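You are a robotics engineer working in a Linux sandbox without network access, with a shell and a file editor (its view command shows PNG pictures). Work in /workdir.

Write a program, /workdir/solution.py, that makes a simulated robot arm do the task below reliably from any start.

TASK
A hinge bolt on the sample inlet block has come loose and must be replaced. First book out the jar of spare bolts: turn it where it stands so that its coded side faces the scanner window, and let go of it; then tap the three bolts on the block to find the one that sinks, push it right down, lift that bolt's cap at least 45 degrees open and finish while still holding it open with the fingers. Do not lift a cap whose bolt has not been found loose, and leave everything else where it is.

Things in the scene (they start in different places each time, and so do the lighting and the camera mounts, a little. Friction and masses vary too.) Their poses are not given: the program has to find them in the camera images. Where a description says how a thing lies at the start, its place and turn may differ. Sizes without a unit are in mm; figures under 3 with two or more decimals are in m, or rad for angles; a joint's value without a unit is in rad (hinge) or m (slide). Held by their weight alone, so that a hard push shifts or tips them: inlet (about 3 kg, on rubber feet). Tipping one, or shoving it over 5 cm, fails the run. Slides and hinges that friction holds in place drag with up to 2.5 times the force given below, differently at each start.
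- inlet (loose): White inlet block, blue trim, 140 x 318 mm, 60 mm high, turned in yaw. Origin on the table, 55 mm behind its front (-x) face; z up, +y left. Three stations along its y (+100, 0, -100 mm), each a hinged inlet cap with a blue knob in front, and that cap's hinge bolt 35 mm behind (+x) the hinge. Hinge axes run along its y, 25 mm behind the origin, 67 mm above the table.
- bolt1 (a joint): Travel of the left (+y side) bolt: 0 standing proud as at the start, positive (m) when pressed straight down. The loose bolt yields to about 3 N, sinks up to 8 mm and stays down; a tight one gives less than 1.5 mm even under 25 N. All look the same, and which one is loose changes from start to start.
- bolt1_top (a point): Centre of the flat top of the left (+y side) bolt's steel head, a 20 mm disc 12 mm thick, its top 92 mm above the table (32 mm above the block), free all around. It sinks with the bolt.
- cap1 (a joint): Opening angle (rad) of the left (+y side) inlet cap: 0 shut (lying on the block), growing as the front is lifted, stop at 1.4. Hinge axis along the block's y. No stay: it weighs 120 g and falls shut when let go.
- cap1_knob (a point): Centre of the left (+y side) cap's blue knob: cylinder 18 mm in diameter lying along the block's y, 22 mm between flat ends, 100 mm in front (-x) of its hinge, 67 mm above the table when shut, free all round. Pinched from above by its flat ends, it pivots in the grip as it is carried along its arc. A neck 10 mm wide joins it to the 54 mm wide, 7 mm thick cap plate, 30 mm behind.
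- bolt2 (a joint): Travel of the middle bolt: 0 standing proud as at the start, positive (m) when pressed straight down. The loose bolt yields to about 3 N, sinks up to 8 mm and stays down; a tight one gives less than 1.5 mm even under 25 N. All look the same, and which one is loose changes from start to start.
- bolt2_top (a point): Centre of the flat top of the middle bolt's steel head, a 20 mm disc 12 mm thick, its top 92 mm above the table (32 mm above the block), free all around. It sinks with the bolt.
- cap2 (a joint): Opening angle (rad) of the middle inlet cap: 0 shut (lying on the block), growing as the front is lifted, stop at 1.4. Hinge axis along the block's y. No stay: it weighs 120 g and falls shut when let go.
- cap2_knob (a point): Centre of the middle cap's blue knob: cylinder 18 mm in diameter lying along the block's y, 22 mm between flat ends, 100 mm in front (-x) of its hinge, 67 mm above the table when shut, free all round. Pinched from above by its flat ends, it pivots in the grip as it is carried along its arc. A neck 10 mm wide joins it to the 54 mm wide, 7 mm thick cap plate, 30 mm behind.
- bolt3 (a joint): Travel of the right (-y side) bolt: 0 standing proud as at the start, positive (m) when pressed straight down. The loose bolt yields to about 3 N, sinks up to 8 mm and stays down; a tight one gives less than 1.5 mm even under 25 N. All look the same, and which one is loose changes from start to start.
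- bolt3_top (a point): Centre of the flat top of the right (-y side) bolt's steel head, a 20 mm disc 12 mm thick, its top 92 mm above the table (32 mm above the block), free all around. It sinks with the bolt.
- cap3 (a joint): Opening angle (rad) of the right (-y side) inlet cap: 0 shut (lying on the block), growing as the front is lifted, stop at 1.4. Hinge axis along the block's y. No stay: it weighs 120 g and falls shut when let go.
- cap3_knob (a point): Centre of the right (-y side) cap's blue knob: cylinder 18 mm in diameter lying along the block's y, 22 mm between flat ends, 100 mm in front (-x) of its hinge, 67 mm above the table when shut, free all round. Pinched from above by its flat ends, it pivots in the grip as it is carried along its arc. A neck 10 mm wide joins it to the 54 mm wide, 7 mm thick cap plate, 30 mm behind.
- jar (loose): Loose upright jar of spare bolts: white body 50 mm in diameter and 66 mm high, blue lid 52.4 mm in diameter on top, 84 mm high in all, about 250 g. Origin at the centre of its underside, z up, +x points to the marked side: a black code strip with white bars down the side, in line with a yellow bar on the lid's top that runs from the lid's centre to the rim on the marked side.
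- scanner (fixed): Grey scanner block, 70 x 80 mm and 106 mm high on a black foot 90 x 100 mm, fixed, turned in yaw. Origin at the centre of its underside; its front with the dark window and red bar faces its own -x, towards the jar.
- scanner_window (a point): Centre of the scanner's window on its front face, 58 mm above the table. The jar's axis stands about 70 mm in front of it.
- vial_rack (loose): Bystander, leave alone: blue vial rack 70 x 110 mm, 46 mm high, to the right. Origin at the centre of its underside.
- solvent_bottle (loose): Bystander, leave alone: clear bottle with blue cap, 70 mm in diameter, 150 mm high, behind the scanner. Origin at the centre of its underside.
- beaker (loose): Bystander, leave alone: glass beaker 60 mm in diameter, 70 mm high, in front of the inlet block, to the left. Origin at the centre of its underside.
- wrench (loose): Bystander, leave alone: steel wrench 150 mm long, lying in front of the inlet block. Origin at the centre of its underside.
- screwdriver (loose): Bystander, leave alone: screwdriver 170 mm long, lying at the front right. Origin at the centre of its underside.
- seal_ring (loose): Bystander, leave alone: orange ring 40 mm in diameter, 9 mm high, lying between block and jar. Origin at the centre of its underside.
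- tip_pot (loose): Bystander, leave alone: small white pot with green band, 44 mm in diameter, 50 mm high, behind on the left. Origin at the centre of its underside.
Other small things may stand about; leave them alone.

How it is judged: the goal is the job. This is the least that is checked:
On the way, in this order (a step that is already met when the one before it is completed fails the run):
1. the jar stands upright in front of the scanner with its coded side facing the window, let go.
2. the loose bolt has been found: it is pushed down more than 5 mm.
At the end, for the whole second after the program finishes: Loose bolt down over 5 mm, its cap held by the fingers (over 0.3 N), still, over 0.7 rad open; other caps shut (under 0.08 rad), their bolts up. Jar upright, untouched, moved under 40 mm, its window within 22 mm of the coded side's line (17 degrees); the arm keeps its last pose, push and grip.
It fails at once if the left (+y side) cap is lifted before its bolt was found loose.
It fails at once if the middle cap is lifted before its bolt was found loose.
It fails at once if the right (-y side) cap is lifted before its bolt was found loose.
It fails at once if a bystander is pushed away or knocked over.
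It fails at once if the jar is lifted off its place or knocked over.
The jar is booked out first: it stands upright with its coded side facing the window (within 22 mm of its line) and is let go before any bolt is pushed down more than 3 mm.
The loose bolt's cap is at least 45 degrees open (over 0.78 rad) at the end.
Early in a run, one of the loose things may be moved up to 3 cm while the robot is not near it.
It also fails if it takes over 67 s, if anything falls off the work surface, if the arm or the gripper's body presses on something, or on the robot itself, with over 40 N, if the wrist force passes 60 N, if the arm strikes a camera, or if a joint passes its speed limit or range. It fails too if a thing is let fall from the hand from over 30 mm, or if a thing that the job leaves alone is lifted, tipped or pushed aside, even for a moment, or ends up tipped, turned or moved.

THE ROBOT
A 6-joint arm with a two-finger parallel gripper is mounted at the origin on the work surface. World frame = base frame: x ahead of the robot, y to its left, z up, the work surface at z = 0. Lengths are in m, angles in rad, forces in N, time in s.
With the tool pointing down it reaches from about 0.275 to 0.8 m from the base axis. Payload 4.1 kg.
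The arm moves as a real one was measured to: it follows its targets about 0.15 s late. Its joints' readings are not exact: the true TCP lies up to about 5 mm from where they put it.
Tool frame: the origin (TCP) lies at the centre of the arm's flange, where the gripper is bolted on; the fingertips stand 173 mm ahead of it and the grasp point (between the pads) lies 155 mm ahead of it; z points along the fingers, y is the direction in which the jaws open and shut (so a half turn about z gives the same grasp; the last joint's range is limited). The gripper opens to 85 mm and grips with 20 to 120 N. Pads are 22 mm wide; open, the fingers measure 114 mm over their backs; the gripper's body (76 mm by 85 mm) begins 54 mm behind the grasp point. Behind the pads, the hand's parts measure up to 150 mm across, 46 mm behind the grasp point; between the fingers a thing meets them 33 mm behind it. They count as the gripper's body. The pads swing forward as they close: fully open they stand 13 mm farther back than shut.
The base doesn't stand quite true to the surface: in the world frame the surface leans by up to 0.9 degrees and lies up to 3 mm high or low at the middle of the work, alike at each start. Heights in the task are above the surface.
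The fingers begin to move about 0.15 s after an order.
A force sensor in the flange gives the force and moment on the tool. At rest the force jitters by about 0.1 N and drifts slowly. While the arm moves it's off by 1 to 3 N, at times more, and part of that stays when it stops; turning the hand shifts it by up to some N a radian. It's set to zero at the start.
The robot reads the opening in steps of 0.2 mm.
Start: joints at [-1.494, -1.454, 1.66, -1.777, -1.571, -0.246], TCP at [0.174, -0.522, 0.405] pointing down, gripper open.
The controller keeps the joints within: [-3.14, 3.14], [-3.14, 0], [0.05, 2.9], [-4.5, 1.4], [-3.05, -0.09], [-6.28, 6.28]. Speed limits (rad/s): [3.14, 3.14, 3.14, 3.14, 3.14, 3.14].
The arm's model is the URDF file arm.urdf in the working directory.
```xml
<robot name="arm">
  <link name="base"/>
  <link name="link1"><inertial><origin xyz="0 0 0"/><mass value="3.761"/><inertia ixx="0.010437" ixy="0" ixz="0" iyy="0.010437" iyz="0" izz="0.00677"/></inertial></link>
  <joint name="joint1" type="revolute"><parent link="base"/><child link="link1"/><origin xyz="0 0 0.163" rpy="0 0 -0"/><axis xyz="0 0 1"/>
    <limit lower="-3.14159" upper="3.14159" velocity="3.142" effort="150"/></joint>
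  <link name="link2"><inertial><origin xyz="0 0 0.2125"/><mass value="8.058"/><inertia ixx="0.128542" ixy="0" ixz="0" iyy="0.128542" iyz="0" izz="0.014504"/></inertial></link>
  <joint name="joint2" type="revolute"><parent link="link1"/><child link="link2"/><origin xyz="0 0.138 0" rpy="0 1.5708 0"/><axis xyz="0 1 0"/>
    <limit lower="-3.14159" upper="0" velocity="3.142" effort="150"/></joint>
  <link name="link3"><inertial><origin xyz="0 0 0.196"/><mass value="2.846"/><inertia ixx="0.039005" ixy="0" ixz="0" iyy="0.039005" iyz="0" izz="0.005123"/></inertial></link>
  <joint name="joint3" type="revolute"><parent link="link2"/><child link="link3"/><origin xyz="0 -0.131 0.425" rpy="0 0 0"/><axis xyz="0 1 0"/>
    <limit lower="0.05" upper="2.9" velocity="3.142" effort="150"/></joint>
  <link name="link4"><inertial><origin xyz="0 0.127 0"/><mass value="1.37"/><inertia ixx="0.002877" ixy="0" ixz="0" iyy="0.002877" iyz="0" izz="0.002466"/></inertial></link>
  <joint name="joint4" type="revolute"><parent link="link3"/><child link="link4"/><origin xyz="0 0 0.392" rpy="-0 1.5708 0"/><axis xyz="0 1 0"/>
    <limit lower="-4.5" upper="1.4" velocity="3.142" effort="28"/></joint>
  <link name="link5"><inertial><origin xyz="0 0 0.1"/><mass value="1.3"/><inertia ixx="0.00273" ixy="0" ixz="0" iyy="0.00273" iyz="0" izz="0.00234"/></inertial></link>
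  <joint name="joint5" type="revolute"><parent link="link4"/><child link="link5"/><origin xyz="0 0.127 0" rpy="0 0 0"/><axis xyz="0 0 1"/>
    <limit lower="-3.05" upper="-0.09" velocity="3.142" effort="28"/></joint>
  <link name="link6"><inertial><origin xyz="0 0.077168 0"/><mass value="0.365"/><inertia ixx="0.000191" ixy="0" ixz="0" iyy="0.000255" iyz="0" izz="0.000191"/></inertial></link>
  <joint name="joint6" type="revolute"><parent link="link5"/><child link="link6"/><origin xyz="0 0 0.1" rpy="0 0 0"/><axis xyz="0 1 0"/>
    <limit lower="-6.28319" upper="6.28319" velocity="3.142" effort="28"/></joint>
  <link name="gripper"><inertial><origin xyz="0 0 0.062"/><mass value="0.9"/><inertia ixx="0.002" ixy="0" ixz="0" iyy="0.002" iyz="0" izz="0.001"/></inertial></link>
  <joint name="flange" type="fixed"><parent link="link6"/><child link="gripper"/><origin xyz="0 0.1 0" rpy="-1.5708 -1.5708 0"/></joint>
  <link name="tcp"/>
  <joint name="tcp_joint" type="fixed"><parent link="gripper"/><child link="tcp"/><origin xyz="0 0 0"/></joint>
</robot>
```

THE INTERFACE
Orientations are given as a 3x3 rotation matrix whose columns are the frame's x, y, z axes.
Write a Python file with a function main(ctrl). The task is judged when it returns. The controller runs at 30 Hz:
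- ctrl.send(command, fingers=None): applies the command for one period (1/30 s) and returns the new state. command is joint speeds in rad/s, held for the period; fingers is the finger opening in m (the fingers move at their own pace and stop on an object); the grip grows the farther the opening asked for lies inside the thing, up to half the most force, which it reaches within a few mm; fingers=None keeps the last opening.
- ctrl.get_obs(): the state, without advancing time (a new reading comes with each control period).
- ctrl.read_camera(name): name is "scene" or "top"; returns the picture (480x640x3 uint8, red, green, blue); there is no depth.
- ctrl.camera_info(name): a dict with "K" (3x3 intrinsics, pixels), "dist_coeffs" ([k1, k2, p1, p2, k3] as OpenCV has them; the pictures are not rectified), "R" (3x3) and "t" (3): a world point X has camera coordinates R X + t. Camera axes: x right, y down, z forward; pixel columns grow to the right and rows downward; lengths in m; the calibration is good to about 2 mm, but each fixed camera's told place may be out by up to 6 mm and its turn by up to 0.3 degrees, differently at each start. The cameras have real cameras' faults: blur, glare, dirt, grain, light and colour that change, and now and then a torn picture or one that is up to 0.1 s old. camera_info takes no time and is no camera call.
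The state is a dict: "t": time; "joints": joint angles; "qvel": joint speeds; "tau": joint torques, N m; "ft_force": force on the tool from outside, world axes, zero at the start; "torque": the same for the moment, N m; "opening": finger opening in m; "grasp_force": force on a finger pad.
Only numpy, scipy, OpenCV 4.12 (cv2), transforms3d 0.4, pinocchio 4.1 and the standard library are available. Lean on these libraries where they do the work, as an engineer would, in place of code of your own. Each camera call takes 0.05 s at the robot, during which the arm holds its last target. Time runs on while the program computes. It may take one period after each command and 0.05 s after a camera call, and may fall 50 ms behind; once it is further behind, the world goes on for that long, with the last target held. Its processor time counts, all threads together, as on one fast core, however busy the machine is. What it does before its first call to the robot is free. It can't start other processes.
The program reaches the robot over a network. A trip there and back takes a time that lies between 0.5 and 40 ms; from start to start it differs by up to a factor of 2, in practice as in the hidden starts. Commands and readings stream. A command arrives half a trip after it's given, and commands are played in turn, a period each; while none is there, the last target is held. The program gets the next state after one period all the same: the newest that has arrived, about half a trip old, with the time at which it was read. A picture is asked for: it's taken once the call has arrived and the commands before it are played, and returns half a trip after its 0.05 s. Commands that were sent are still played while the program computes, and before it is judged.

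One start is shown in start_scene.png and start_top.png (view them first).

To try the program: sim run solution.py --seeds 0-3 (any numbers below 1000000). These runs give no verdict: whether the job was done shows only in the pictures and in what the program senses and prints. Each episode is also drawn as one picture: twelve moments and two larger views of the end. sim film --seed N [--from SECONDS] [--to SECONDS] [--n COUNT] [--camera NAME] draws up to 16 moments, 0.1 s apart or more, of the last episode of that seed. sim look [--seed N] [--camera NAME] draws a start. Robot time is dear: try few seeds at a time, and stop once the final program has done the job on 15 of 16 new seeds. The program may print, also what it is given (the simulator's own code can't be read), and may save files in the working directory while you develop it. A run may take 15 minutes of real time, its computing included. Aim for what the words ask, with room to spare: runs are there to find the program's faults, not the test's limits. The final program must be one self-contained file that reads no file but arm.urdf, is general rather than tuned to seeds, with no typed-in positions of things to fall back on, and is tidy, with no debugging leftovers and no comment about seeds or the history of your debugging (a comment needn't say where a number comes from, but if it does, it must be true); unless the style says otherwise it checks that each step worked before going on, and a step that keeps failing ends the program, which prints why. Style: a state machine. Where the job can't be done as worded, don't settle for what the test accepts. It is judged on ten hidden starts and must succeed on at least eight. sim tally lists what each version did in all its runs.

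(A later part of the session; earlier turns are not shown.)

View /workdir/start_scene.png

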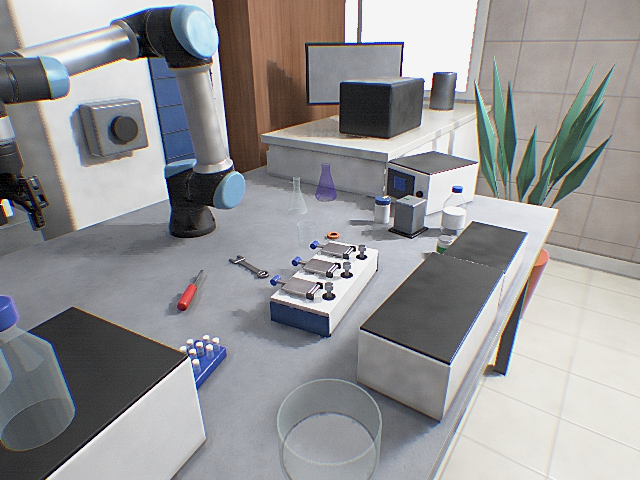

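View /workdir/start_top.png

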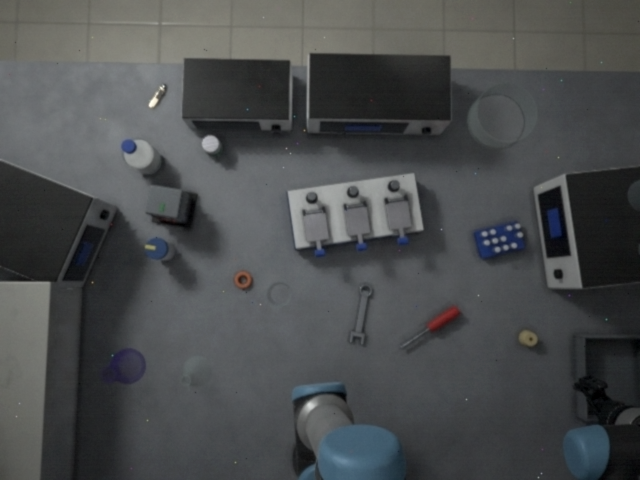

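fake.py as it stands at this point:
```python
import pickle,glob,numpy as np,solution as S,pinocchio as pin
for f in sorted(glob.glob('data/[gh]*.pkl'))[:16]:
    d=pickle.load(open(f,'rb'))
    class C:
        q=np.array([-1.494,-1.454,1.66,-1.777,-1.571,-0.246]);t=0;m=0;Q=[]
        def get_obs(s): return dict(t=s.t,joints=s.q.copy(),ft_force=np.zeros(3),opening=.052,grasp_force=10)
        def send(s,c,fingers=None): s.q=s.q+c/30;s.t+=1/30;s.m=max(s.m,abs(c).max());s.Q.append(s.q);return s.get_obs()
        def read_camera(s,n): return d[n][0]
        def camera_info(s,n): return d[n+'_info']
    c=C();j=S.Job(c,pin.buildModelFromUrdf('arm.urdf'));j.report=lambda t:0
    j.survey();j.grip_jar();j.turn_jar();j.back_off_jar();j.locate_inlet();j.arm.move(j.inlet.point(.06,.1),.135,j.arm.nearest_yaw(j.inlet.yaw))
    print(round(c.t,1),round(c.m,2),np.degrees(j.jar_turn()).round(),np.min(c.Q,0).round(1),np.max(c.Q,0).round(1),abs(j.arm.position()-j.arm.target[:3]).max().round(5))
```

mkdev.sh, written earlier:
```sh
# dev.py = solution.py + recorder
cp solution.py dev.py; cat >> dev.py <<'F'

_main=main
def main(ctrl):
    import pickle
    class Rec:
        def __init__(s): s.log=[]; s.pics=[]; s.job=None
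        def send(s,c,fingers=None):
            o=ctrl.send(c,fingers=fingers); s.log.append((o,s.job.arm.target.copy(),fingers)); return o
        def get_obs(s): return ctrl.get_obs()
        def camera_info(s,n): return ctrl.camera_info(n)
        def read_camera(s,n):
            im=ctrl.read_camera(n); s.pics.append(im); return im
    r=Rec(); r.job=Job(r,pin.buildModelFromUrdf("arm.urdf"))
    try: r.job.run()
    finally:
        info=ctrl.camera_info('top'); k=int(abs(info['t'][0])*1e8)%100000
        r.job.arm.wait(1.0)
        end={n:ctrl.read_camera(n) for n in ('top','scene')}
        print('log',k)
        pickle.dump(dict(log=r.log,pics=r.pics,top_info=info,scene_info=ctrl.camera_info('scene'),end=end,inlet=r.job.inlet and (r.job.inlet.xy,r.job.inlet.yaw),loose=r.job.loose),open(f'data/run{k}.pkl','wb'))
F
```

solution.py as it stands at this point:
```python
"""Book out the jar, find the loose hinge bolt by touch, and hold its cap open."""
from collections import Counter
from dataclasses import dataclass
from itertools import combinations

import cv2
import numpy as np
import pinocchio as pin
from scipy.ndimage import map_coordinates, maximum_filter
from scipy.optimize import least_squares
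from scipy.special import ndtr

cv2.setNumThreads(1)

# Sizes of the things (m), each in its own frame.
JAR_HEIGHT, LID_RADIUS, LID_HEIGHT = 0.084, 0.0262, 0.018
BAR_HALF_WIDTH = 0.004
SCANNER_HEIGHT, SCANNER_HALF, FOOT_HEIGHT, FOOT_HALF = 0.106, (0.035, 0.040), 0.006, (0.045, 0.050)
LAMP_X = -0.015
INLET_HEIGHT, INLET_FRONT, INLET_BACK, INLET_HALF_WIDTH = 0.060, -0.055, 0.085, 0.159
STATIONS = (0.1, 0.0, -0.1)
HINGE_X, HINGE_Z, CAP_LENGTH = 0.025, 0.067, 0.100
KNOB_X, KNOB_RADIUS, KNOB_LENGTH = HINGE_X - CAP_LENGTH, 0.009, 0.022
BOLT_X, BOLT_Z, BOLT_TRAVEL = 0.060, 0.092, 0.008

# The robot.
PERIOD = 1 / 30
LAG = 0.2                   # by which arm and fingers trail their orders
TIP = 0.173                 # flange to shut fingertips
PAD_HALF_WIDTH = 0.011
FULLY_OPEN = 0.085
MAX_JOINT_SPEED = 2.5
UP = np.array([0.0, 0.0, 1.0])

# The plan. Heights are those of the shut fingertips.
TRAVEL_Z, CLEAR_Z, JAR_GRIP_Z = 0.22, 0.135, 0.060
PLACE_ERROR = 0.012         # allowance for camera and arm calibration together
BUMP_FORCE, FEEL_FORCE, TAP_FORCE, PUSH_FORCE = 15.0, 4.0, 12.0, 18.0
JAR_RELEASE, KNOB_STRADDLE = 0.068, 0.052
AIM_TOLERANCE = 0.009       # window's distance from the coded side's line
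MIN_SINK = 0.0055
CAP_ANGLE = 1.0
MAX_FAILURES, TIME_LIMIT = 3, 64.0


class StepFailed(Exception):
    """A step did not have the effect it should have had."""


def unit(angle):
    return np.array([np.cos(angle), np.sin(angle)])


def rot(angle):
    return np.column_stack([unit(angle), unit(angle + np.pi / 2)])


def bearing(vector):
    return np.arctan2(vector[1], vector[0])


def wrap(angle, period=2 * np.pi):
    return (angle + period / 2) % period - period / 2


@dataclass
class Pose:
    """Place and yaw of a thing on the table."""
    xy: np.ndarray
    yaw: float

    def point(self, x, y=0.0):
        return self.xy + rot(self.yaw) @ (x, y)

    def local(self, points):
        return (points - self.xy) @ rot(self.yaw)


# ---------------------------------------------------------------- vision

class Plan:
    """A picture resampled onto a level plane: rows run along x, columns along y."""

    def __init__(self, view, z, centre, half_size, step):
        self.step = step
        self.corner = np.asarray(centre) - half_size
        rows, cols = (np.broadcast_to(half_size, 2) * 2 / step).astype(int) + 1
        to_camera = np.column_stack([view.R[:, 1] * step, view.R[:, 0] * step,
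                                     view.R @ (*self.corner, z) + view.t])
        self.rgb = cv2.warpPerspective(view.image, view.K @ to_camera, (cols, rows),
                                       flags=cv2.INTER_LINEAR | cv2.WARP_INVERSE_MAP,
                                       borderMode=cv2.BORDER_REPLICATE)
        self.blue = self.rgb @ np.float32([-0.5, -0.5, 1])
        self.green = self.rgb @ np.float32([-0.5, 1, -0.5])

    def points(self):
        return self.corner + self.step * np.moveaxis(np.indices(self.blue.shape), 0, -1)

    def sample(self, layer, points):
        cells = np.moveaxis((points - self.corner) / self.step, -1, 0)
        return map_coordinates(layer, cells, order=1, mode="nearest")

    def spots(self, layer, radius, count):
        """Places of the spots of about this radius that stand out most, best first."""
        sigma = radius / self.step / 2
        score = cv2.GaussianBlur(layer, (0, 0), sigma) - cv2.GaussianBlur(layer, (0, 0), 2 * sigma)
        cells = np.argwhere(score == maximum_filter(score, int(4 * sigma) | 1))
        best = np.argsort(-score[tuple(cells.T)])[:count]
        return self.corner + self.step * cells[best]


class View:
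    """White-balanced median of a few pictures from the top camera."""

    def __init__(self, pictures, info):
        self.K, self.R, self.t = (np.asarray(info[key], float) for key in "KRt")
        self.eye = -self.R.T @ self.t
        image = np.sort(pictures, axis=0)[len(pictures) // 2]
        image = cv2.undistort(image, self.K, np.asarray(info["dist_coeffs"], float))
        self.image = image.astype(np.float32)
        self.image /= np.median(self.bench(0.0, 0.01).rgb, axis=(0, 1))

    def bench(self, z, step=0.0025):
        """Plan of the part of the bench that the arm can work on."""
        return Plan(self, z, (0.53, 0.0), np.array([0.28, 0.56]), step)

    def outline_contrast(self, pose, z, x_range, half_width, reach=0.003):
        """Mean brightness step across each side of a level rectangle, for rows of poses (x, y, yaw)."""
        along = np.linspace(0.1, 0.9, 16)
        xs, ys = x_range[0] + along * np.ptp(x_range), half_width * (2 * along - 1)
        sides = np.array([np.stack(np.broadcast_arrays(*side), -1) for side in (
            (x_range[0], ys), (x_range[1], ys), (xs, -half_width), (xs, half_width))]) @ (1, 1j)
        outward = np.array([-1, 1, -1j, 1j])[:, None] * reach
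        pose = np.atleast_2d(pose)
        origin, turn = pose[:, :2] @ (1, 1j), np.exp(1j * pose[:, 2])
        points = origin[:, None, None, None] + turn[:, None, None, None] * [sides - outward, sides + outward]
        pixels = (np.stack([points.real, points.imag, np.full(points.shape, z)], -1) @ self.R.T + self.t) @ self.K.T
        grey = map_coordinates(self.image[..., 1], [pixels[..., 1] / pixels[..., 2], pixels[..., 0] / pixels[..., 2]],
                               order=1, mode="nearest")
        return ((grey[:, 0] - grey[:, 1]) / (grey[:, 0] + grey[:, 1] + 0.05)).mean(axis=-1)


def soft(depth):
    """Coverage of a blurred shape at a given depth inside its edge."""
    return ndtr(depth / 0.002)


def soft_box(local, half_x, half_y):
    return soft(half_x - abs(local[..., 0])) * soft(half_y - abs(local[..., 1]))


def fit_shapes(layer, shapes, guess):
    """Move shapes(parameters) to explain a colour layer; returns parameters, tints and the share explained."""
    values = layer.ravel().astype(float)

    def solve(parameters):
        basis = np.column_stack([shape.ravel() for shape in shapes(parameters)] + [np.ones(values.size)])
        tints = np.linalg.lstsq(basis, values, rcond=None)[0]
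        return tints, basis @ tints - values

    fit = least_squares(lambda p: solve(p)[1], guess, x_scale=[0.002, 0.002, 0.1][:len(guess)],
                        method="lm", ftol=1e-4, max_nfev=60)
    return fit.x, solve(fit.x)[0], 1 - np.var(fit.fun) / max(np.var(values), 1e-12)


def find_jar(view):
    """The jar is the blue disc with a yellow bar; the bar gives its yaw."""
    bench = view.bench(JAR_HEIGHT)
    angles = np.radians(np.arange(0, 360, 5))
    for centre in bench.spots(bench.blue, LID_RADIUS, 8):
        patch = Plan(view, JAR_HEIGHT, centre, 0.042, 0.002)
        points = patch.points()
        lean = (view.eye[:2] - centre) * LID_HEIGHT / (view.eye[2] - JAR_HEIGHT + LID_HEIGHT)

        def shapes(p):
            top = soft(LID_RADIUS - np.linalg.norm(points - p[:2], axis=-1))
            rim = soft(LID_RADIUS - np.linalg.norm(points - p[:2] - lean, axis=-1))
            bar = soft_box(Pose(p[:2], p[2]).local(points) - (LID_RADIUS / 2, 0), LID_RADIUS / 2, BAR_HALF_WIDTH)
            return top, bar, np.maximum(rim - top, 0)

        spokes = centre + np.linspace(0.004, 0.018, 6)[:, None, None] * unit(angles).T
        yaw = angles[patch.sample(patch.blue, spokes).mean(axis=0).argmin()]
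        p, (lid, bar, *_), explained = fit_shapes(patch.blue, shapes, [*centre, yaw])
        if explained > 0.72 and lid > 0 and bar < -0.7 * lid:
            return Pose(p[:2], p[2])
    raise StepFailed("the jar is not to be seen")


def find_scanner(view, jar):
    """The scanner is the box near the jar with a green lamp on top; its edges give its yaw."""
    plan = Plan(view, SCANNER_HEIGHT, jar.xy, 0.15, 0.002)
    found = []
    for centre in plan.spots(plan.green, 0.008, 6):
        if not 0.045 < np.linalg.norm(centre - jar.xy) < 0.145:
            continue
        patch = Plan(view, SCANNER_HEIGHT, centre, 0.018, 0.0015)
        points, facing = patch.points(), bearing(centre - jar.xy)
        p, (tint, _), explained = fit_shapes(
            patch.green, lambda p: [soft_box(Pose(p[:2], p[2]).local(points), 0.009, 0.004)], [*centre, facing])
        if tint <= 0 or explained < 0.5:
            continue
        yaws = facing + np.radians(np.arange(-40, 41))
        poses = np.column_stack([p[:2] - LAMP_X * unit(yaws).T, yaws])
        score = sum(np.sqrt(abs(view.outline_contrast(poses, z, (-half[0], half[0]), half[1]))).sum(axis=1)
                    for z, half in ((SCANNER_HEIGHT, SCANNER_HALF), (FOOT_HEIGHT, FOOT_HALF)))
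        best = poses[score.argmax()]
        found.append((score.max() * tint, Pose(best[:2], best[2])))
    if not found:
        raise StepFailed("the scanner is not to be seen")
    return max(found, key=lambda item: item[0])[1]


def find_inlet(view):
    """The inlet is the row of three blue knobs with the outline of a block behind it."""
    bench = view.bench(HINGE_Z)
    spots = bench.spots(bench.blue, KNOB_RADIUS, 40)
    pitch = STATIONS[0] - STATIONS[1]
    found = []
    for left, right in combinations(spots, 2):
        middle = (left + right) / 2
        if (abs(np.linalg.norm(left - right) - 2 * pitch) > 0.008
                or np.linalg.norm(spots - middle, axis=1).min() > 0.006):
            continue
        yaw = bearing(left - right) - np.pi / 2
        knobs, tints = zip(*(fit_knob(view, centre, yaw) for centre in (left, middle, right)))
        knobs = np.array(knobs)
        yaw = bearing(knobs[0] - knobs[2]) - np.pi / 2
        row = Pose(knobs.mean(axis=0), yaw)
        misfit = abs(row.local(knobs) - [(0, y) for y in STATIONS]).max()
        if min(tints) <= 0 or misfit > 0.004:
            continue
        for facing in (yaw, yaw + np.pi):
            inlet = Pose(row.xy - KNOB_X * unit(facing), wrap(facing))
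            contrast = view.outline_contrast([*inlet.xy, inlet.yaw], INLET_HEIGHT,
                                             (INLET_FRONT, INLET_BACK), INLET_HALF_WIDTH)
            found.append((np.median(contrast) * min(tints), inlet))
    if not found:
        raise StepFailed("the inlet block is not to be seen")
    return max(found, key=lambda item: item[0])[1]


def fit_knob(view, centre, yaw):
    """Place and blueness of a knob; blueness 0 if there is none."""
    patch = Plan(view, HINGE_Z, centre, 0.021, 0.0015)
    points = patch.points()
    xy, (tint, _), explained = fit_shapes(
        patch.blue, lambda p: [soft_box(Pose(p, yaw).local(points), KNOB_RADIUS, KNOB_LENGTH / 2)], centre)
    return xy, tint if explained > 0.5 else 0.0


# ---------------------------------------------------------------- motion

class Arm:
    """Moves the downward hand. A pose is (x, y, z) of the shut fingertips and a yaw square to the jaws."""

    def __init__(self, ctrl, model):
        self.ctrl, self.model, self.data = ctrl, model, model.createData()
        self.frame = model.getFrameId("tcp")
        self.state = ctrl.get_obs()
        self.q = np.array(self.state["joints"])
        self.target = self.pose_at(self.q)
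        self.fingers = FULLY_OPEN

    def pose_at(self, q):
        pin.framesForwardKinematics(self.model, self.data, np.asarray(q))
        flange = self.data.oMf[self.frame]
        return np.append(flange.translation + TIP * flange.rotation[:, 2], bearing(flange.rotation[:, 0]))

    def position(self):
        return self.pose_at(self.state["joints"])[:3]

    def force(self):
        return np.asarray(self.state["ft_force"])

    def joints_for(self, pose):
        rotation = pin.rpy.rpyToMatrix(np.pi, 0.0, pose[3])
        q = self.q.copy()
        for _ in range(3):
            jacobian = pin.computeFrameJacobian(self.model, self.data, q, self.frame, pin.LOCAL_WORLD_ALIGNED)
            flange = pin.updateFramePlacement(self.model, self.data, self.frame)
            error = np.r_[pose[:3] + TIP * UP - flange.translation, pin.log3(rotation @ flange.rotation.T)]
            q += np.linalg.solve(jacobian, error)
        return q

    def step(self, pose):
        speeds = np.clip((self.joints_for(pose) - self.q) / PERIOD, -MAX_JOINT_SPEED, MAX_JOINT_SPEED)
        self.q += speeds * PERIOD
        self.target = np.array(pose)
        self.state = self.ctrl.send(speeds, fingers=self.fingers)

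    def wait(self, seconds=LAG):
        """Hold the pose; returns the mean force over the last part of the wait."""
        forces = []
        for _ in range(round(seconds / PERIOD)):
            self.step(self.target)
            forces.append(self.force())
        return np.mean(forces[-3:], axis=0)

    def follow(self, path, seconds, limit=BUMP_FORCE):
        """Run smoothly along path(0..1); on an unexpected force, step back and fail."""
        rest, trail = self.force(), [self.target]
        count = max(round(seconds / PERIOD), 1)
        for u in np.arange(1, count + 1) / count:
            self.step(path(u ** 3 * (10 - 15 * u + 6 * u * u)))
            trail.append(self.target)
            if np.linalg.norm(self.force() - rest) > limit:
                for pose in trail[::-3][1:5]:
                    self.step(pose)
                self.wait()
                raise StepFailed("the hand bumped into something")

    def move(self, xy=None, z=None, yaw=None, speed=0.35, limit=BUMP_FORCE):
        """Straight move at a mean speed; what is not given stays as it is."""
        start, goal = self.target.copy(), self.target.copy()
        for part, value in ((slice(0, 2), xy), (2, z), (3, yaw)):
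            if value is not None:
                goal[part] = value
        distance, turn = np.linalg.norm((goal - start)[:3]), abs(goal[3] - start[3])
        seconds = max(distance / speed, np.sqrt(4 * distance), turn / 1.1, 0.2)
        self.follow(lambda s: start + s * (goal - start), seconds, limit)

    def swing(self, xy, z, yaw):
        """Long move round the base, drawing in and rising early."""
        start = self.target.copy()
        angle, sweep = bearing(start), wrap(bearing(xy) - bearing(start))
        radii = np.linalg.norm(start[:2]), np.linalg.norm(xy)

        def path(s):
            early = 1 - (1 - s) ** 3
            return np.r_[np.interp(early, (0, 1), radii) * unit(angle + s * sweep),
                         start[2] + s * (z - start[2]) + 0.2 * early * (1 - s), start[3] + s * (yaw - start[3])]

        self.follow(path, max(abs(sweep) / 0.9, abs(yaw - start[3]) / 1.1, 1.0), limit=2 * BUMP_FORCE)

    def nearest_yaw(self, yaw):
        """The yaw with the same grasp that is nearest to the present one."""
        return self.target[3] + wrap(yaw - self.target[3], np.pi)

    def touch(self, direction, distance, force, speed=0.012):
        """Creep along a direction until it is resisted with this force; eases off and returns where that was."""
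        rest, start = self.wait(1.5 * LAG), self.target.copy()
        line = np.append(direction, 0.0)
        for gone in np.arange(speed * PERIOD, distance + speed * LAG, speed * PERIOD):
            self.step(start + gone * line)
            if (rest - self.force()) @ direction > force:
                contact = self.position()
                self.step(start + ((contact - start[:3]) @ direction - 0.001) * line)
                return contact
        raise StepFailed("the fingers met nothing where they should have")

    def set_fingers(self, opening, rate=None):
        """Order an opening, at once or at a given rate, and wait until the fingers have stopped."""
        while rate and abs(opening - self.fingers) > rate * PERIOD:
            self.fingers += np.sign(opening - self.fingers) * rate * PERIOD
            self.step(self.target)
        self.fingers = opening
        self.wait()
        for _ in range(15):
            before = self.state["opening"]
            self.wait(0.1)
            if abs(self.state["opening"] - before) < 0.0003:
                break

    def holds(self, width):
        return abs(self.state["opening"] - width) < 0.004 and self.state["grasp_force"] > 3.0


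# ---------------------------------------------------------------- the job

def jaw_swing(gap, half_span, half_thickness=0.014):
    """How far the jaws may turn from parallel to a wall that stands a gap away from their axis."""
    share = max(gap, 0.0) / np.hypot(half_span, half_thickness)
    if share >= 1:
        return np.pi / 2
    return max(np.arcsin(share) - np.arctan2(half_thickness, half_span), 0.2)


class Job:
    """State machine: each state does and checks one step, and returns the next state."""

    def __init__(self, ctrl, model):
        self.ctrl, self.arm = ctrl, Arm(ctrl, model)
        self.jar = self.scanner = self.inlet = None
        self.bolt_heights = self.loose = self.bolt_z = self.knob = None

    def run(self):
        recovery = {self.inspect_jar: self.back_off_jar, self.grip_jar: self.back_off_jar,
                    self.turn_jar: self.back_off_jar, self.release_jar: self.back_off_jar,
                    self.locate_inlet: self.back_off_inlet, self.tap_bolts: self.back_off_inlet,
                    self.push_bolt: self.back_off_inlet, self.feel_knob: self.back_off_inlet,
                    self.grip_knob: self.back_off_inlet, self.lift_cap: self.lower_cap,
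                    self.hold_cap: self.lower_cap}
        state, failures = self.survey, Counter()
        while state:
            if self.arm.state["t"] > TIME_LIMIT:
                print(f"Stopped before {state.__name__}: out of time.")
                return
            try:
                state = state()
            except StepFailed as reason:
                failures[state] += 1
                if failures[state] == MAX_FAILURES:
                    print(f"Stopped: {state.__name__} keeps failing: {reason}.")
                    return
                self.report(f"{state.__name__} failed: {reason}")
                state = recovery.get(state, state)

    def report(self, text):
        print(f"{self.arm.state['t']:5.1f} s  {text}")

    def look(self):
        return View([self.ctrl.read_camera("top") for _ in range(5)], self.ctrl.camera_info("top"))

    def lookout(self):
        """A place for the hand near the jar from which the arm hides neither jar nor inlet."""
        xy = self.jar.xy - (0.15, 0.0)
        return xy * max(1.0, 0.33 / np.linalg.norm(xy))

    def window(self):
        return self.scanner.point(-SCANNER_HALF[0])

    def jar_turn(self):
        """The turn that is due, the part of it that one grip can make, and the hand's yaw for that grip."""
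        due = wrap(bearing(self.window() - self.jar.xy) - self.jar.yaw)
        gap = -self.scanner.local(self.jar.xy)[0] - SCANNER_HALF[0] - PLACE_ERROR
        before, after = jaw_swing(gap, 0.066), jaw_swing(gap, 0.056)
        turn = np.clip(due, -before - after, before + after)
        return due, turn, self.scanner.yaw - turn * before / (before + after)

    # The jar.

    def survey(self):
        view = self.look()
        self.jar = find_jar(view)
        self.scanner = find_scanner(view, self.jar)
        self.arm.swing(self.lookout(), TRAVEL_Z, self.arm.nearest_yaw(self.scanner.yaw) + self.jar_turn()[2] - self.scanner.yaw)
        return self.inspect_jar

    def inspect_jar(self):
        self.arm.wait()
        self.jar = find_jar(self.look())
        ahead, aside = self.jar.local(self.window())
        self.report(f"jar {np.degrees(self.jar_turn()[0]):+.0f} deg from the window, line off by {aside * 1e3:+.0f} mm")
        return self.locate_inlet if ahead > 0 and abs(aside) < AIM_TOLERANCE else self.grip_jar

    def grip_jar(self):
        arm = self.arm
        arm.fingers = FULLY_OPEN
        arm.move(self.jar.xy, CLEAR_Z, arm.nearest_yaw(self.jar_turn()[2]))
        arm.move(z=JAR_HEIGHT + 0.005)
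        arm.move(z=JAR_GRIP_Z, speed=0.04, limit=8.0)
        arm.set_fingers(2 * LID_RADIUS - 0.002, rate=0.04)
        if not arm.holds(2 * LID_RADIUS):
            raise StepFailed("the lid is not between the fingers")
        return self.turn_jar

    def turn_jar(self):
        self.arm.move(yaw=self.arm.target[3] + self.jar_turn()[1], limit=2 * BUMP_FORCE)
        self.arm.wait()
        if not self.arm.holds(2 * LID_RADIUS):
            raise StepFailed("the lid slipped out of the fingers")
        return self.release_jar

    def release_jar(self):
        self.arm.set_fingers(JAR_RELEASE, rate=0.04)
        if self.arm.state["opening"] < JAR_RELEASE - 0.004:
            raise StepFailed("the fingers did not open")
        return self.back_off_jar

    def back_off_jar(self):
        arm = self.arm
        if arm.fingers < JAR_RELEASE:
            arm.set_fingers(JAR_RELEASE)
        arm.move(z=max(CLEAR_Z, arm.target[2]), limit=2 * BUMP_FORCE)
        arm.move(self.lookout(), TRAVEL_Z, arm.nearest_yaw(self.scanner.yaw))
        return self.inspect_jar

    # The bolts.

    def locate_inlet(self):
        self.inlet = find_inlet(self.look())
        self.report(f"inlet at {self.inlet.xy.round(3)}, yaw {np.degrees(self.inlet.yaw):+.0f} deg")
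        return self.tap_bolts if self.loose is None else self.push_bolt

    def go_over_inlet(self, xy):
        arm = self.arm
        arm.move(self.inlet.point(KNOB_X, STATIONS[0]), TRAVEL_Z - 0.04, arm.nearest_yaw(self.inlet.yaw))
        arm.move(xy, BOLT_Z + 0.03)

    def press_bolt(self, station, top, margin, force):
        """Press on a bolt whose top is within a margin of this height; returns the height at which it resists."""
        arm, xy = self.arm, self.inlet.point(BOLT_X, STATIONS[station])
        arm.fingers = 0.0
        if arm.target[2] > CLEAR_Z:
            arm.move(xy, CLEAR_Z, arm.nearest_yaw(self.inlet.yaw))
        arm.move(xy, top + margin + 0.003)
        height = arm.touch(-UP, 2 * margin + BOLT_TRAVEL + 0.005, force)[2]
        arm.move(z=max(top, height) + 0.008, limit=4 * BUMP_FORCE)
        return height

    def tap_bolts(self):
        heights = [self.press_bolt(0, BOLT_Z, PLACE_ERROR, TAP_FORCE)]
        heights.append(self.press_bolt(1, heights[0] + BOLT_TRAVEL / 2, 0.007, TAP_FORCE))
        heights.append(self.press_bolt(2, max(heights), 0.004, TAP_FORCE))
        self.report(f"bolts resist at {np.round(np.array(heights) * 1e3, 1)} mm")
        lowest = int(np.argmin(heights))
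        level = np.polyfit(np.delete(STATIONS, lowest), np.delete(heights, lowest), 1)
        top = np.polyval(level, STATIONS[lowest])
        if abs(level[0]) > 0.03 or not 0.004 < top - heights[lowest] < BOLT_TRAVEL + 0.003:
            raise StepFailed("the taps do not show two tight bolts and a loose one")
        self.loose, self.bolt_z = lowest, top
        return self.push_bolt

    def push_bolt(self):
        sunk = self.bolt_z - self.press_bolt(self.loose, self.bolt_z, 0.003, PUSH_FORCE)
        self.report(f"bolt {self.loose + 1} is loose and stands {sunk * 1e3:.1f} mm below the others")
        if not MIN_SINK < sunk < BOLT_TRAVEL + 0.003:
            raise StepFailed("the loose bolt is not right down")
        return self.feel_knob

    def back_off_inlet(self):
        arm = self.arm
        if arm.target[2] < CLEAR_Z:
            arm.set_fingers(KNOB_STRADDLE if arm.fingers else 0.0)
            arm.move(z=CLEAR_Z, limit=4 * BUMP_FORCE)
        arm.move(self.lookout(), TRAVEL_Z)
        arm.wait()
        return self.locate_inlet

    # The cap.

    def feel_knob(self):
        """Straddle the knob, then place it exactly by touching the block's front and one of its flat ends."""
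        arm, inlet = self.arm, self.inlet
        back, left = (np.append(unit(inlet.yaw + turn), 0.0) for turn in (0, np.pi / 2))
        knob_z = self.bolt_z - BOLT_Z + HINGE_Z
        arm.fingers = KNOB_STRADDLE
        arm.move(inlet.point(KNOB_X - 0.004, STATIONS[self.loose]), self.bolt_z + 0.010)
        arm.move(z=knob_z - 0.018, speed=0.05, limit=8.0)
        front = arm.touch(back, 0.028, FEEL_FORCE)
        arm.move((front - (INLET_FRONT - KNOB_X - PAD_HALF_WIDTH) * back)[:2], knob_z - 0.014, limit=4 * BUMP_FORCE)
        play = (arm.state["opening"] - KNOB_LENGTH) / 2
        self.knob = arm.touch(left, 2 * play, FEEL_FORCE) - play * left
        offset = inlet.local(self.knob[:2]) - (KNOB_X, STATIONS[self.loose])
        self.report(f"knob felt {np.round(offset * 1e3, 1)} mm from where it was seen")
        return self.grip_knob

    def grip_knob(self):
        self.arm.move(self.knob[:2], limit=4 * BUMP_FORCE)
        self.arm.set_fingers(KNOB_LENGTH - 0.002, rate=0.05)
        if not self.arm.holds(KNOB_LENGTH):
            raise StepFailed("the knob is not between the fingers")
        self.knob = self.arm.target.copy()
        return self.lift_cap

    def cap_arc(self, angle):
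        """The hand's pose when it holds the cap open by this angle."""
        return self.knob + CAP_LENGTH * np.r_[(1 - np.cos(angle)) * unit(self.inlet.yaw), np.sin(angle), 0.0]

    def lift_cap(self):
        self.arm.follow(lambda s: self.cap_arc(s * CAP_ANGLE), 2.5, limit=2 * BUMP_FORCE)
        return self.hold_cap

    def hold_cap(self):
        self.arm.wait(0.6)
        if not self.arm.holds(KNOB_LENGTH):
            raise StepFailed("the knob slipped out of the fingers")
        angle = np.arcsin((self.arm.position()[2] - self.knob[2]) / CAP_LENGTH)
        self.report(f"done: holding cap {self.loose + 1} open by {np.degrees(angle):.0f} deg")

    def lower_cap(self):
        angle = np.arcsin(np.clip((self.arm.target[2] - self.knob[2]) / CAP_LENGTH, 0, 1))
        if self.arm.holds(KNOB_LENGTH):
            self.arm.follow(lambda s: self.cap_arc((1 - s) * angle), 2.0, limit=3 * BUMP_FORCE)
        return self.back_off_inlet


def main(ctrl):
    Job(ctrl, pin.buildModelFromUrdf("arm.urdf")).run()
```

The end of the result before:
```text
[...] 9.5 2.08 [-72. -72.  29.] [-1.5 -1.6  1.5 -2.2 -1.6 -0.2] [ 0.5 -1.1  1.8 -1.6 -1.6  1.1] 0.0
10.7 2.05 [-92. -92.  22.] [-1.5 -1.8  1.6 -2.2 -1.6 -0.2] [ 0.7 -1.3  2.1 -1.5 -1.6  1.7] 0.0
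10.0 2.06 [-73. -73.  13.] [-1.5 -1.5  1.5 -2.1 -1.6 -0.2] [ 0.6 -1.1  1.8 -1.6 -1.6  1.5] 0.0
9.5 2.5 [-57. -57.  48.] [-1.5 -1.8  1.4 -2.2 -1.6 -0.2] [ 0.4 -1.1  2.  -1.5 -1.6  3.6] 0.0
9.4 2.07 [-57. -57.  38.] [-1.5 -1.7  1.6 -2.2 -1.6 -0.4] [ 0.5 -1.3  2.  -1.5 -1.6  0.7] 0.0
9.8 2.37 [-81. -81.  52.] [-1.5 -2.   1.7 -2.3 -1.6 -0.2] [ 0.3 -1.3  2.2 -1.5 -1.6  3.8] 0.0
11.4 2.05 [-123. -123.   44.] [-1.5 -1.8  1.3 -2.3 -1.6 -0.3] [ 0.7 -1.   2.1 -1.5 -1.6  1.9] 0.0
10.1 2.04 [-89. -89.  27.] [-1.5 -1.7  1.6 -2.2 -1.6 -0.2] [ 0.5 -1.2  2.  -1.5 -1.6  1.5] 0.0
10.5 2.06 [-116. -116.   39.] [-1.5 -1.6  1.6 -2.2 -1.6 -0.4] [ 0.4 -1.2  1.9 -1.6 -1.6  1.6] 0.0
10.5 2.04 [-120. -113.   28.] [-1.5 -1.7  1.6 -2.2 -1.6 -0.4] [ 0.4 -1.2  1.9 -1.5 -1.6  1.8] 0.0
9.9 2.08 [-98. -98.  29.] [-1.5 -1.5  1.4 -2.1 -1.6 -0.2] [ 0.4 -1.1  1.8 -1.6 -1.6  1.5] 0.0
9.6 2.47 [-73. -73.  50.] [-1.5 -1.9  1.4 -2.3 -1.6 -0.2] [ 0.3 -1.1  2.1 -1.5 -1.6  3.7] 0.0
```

```bash
cd /workdir; python3 - <<'E'
s=open('solution.py').read()
a=s.index("    def go_over_inlet"); b=s.index("    def press_bolt"); s=s[:a]+s[b:]
s=s.replace("self.arm.nearest_yaw(self.scanner.yaw) + self.jar_turn()[2] - self.scanner.yaw)","self.jar_turn()[2])")
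s=s.replace("""np.linalg.norm(xy)

        def path""","""np.linalg.norm(xy)
        twist = wrap(yaw - start[3] - sweep, np.pi)

        def path""").replace("start[3] + s * (yaw - start[3])]","start[3] + s * (sweep + twist)]").replace("max(abs(sweep) / 0.9, abs(yaw - start[3]) / 1.1, 1.0)","max(abs(sweep) / 0.75, abs(twist) / 1.1, 1.0)")
open('solution.py','w').write(s)
E
python3 fake.py | cut -c1-12 | tr '\n' ' '; sh mkdev.sh; time sim run dev.py --seeds 0; ls pics
```

```text
10.2 2.09 [- 10.0 2.08 [- 10.6 2.05 [- 10.2 2.09 [- 10.0 2.08 [- 11.2 2.05 [- 10.5 2.06 [- 10.0 2.07 [- 9.9 2.07 [-5 10.3 2.04 [- 11.9 2.05 [- 10.5 2.04 [- 10.9 2.06 [- 10.9 2.04 [- 10.4 2.08 [- 10.0 2.05 [- seed 0: ran (34.48 s, 0.32 s of it while the program computed)
  peaks (forces smoothed over 0.04 s; joint_speed as a share of its limit): {'wrist_N': 22.53, 'joint_speed': 0.61}
  printed:
      3.5 s  jar -56 deg from the window, line off by -60 mm
     10.3 s  jar -4 deg from the window, line off by -6 mm
     10.3 s  inlet at [ 0.54  -0.031], yaw -21 deg
     19.8 s  bolts resist at [94.9 86.5 93.2] mm
     22.4 s  bolt 2 is loose and stands 7.6 mm below the others
     27.8 s  knob felt [ 2.3 -0.6] mm from where it was seen
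     32.1 s  done: holding cap 2 open by 57 deg
    log 24606
seed 0 drawn, picture: /workdir/pics/film_17_0.png
1 run
film_17_0.png

real	0m31.924s
user	0m0.023s
sys	0m0.004s
```

View /workdir/pics/film_17_0.png

```bash
cd /workdir; cat > pl.py <<'E'
import pickle,sys,numpy as np,cv2,pinocchio as pin,solution as S
m=pin.buildModelFromUrdf('arm.urdf');D=m.createData();fid=m.getFrameId('tcp')
rows=[]
for k in sys.argv[1:]:
    d=pickle.load(open(f'data/run{k}.pkl','rb'));L=d['log']
    t=np.array([o['t'] for o,_,_ in L]);F=np.array([o['ft_force'] for o,_,_ in L]);M=np.array([o['torque'] for o,_,_ in L])
    P=[]
    for o,_,_ in L:
        pin.framesForwardKinematics(m,D,o['joints']);T=D.oMf[fid];P.append(T.translation+.173*T.rotation[:,2])
    P=np.array(P);Tg=np.array([x[1] for x in L])
    def panel(series,lo,hi,step,h=260,W=1900):
        im=np.full((h,W,3),255,'u1');X=lambda t_:t_/t[-1]*W;Y=lambda v:h-(v-lo)/(hi-lo)*h
        for v in np.arange(lo,hi,step): cv2.line(im,(0,int(Y(v))),(W,int(Y(v))),(220,)*3);cv2.putText(im,f'{v:g}',(0,int(Y(v))),0,.4,(0,0,0))
        for v in np.arange(0,t[-1],2): cv2.line(im,(int(X(v)),0),(int(X(v)),h),(220,)*3);cv2.putText(im,f'{v:g}',(int(X(v)),12),0,.4,(0,0,0))
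        for s,c in zip(series,[(0,0,255),(0,160,0),(255,0,0),(0,0,0)]): cv2.polylines(im,[np.c_[X(t),Y(s)].astype('i4')],False,c)
        return im
    rows+=[panel(F.T,-25,30,5),panel([P[:,2]*1e3,[o['opening']*1e3 for o,_,_ in L],[o['grasp_force'] for o,_,_ in L],M[:,2]*100],-20,160,20)]
cv2.imwrite('a.png',np.vstack(rows))
E
python3 pl.py 24606
```

View /workdir/a.png

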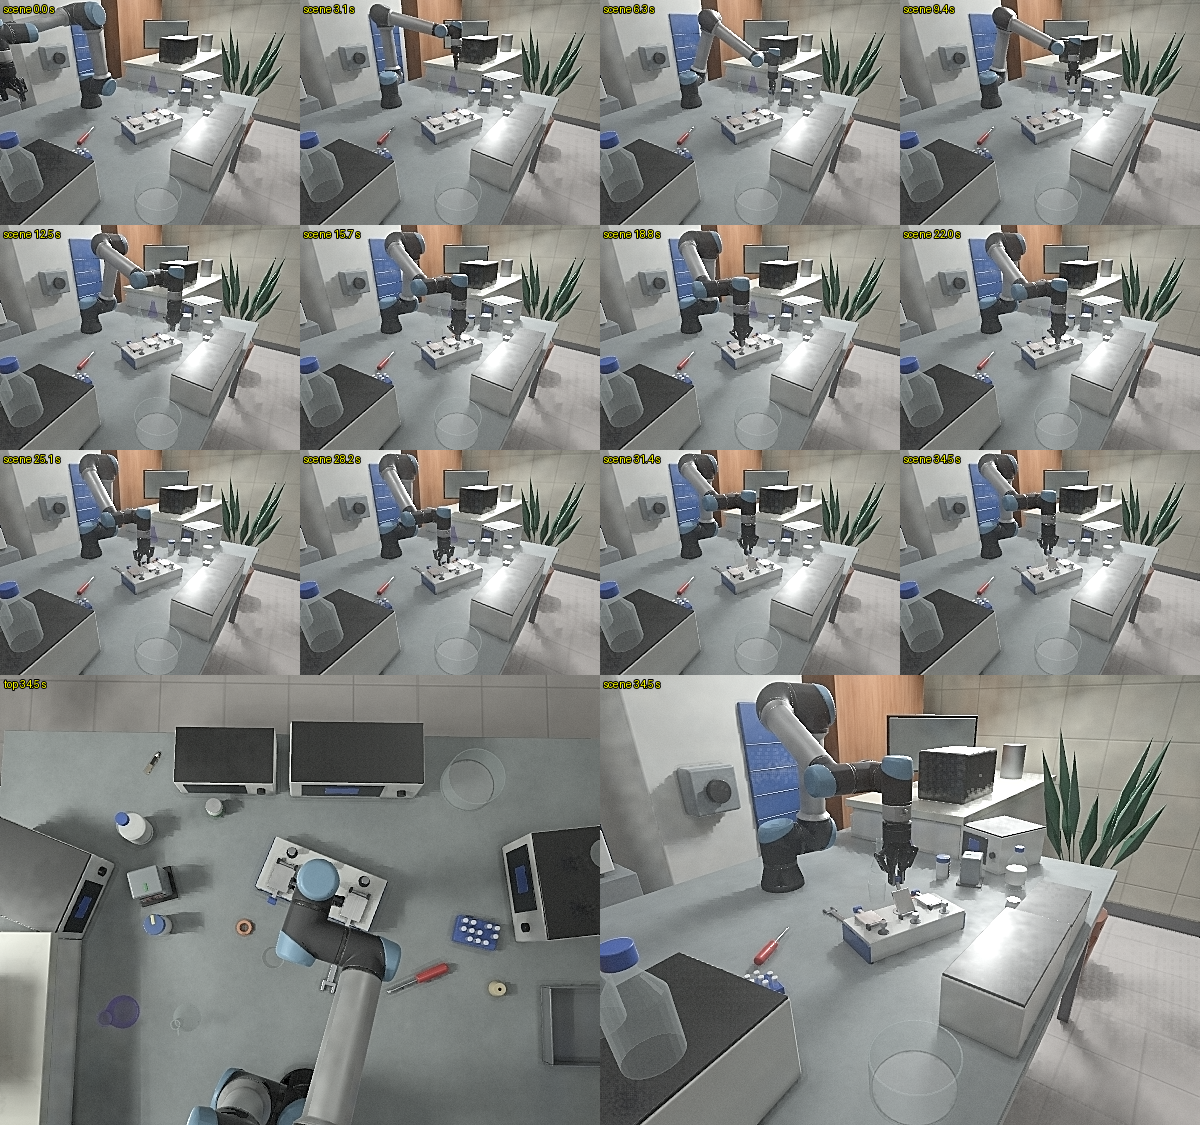

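```text
Traceback (most recent call last):
  File "/workdir/pl.py", line 17, in <module>
    rows+=[panel(F.T,-25,30,5),panel([P[:,2]*1e3,[o['opening']*1e3 for o,_,_ in L],[o['grasp_force'] for o,_,_ in L],M[:,2]*100],-20,160,20)]
                               ~~~~~^^^^^^^^^^^^^^^^^^^^^^^^^^^^^^^^^^^^^^^^^^^^^^^^^^^^^^^^^^^^^^^^^^^^^^^^^^^^^^^^^^^^^^^^^^^^^^^^^^^^^^^^
  File "/workdir/pl.py", line 15, in panel
    for s,c in zip(series,[(0,0,255),(0,160,0),(255,0,0),(0,0,0)]): cv2.polylines(im,[np.c_[X(t),Y(s)].astype('i4')],False,c)
                                                                                                 ~^^^
  File "/workdir/pl.py", line 12, in <lambda>
    im=np.full((h,W,3),255,'u1');X=lambda t_:t_/t[-1]*W;Y=lambda v:h-(v-lo)/(hi-lo)*h
                                                                      ~^~~
TypeError: unsupported operand type(s) for -: 'list' and 'int'
```

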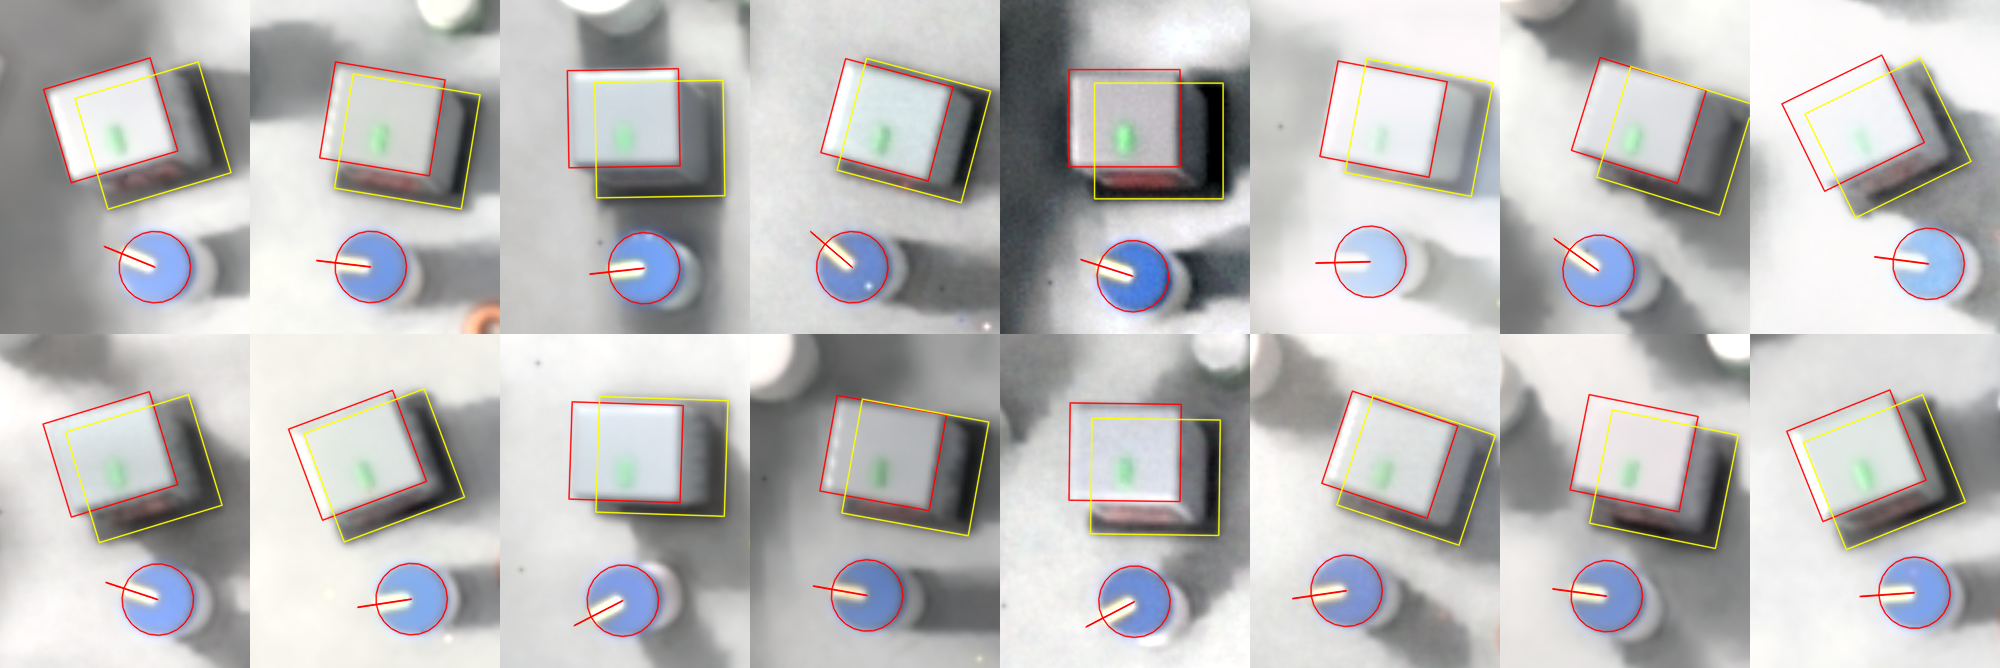

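```bash
cd /workdir; sed -i 's/Y(s)\]/Y(np.array(s))]/' pl.py; python3 pl.py 24606
```

View /workdir/a.png

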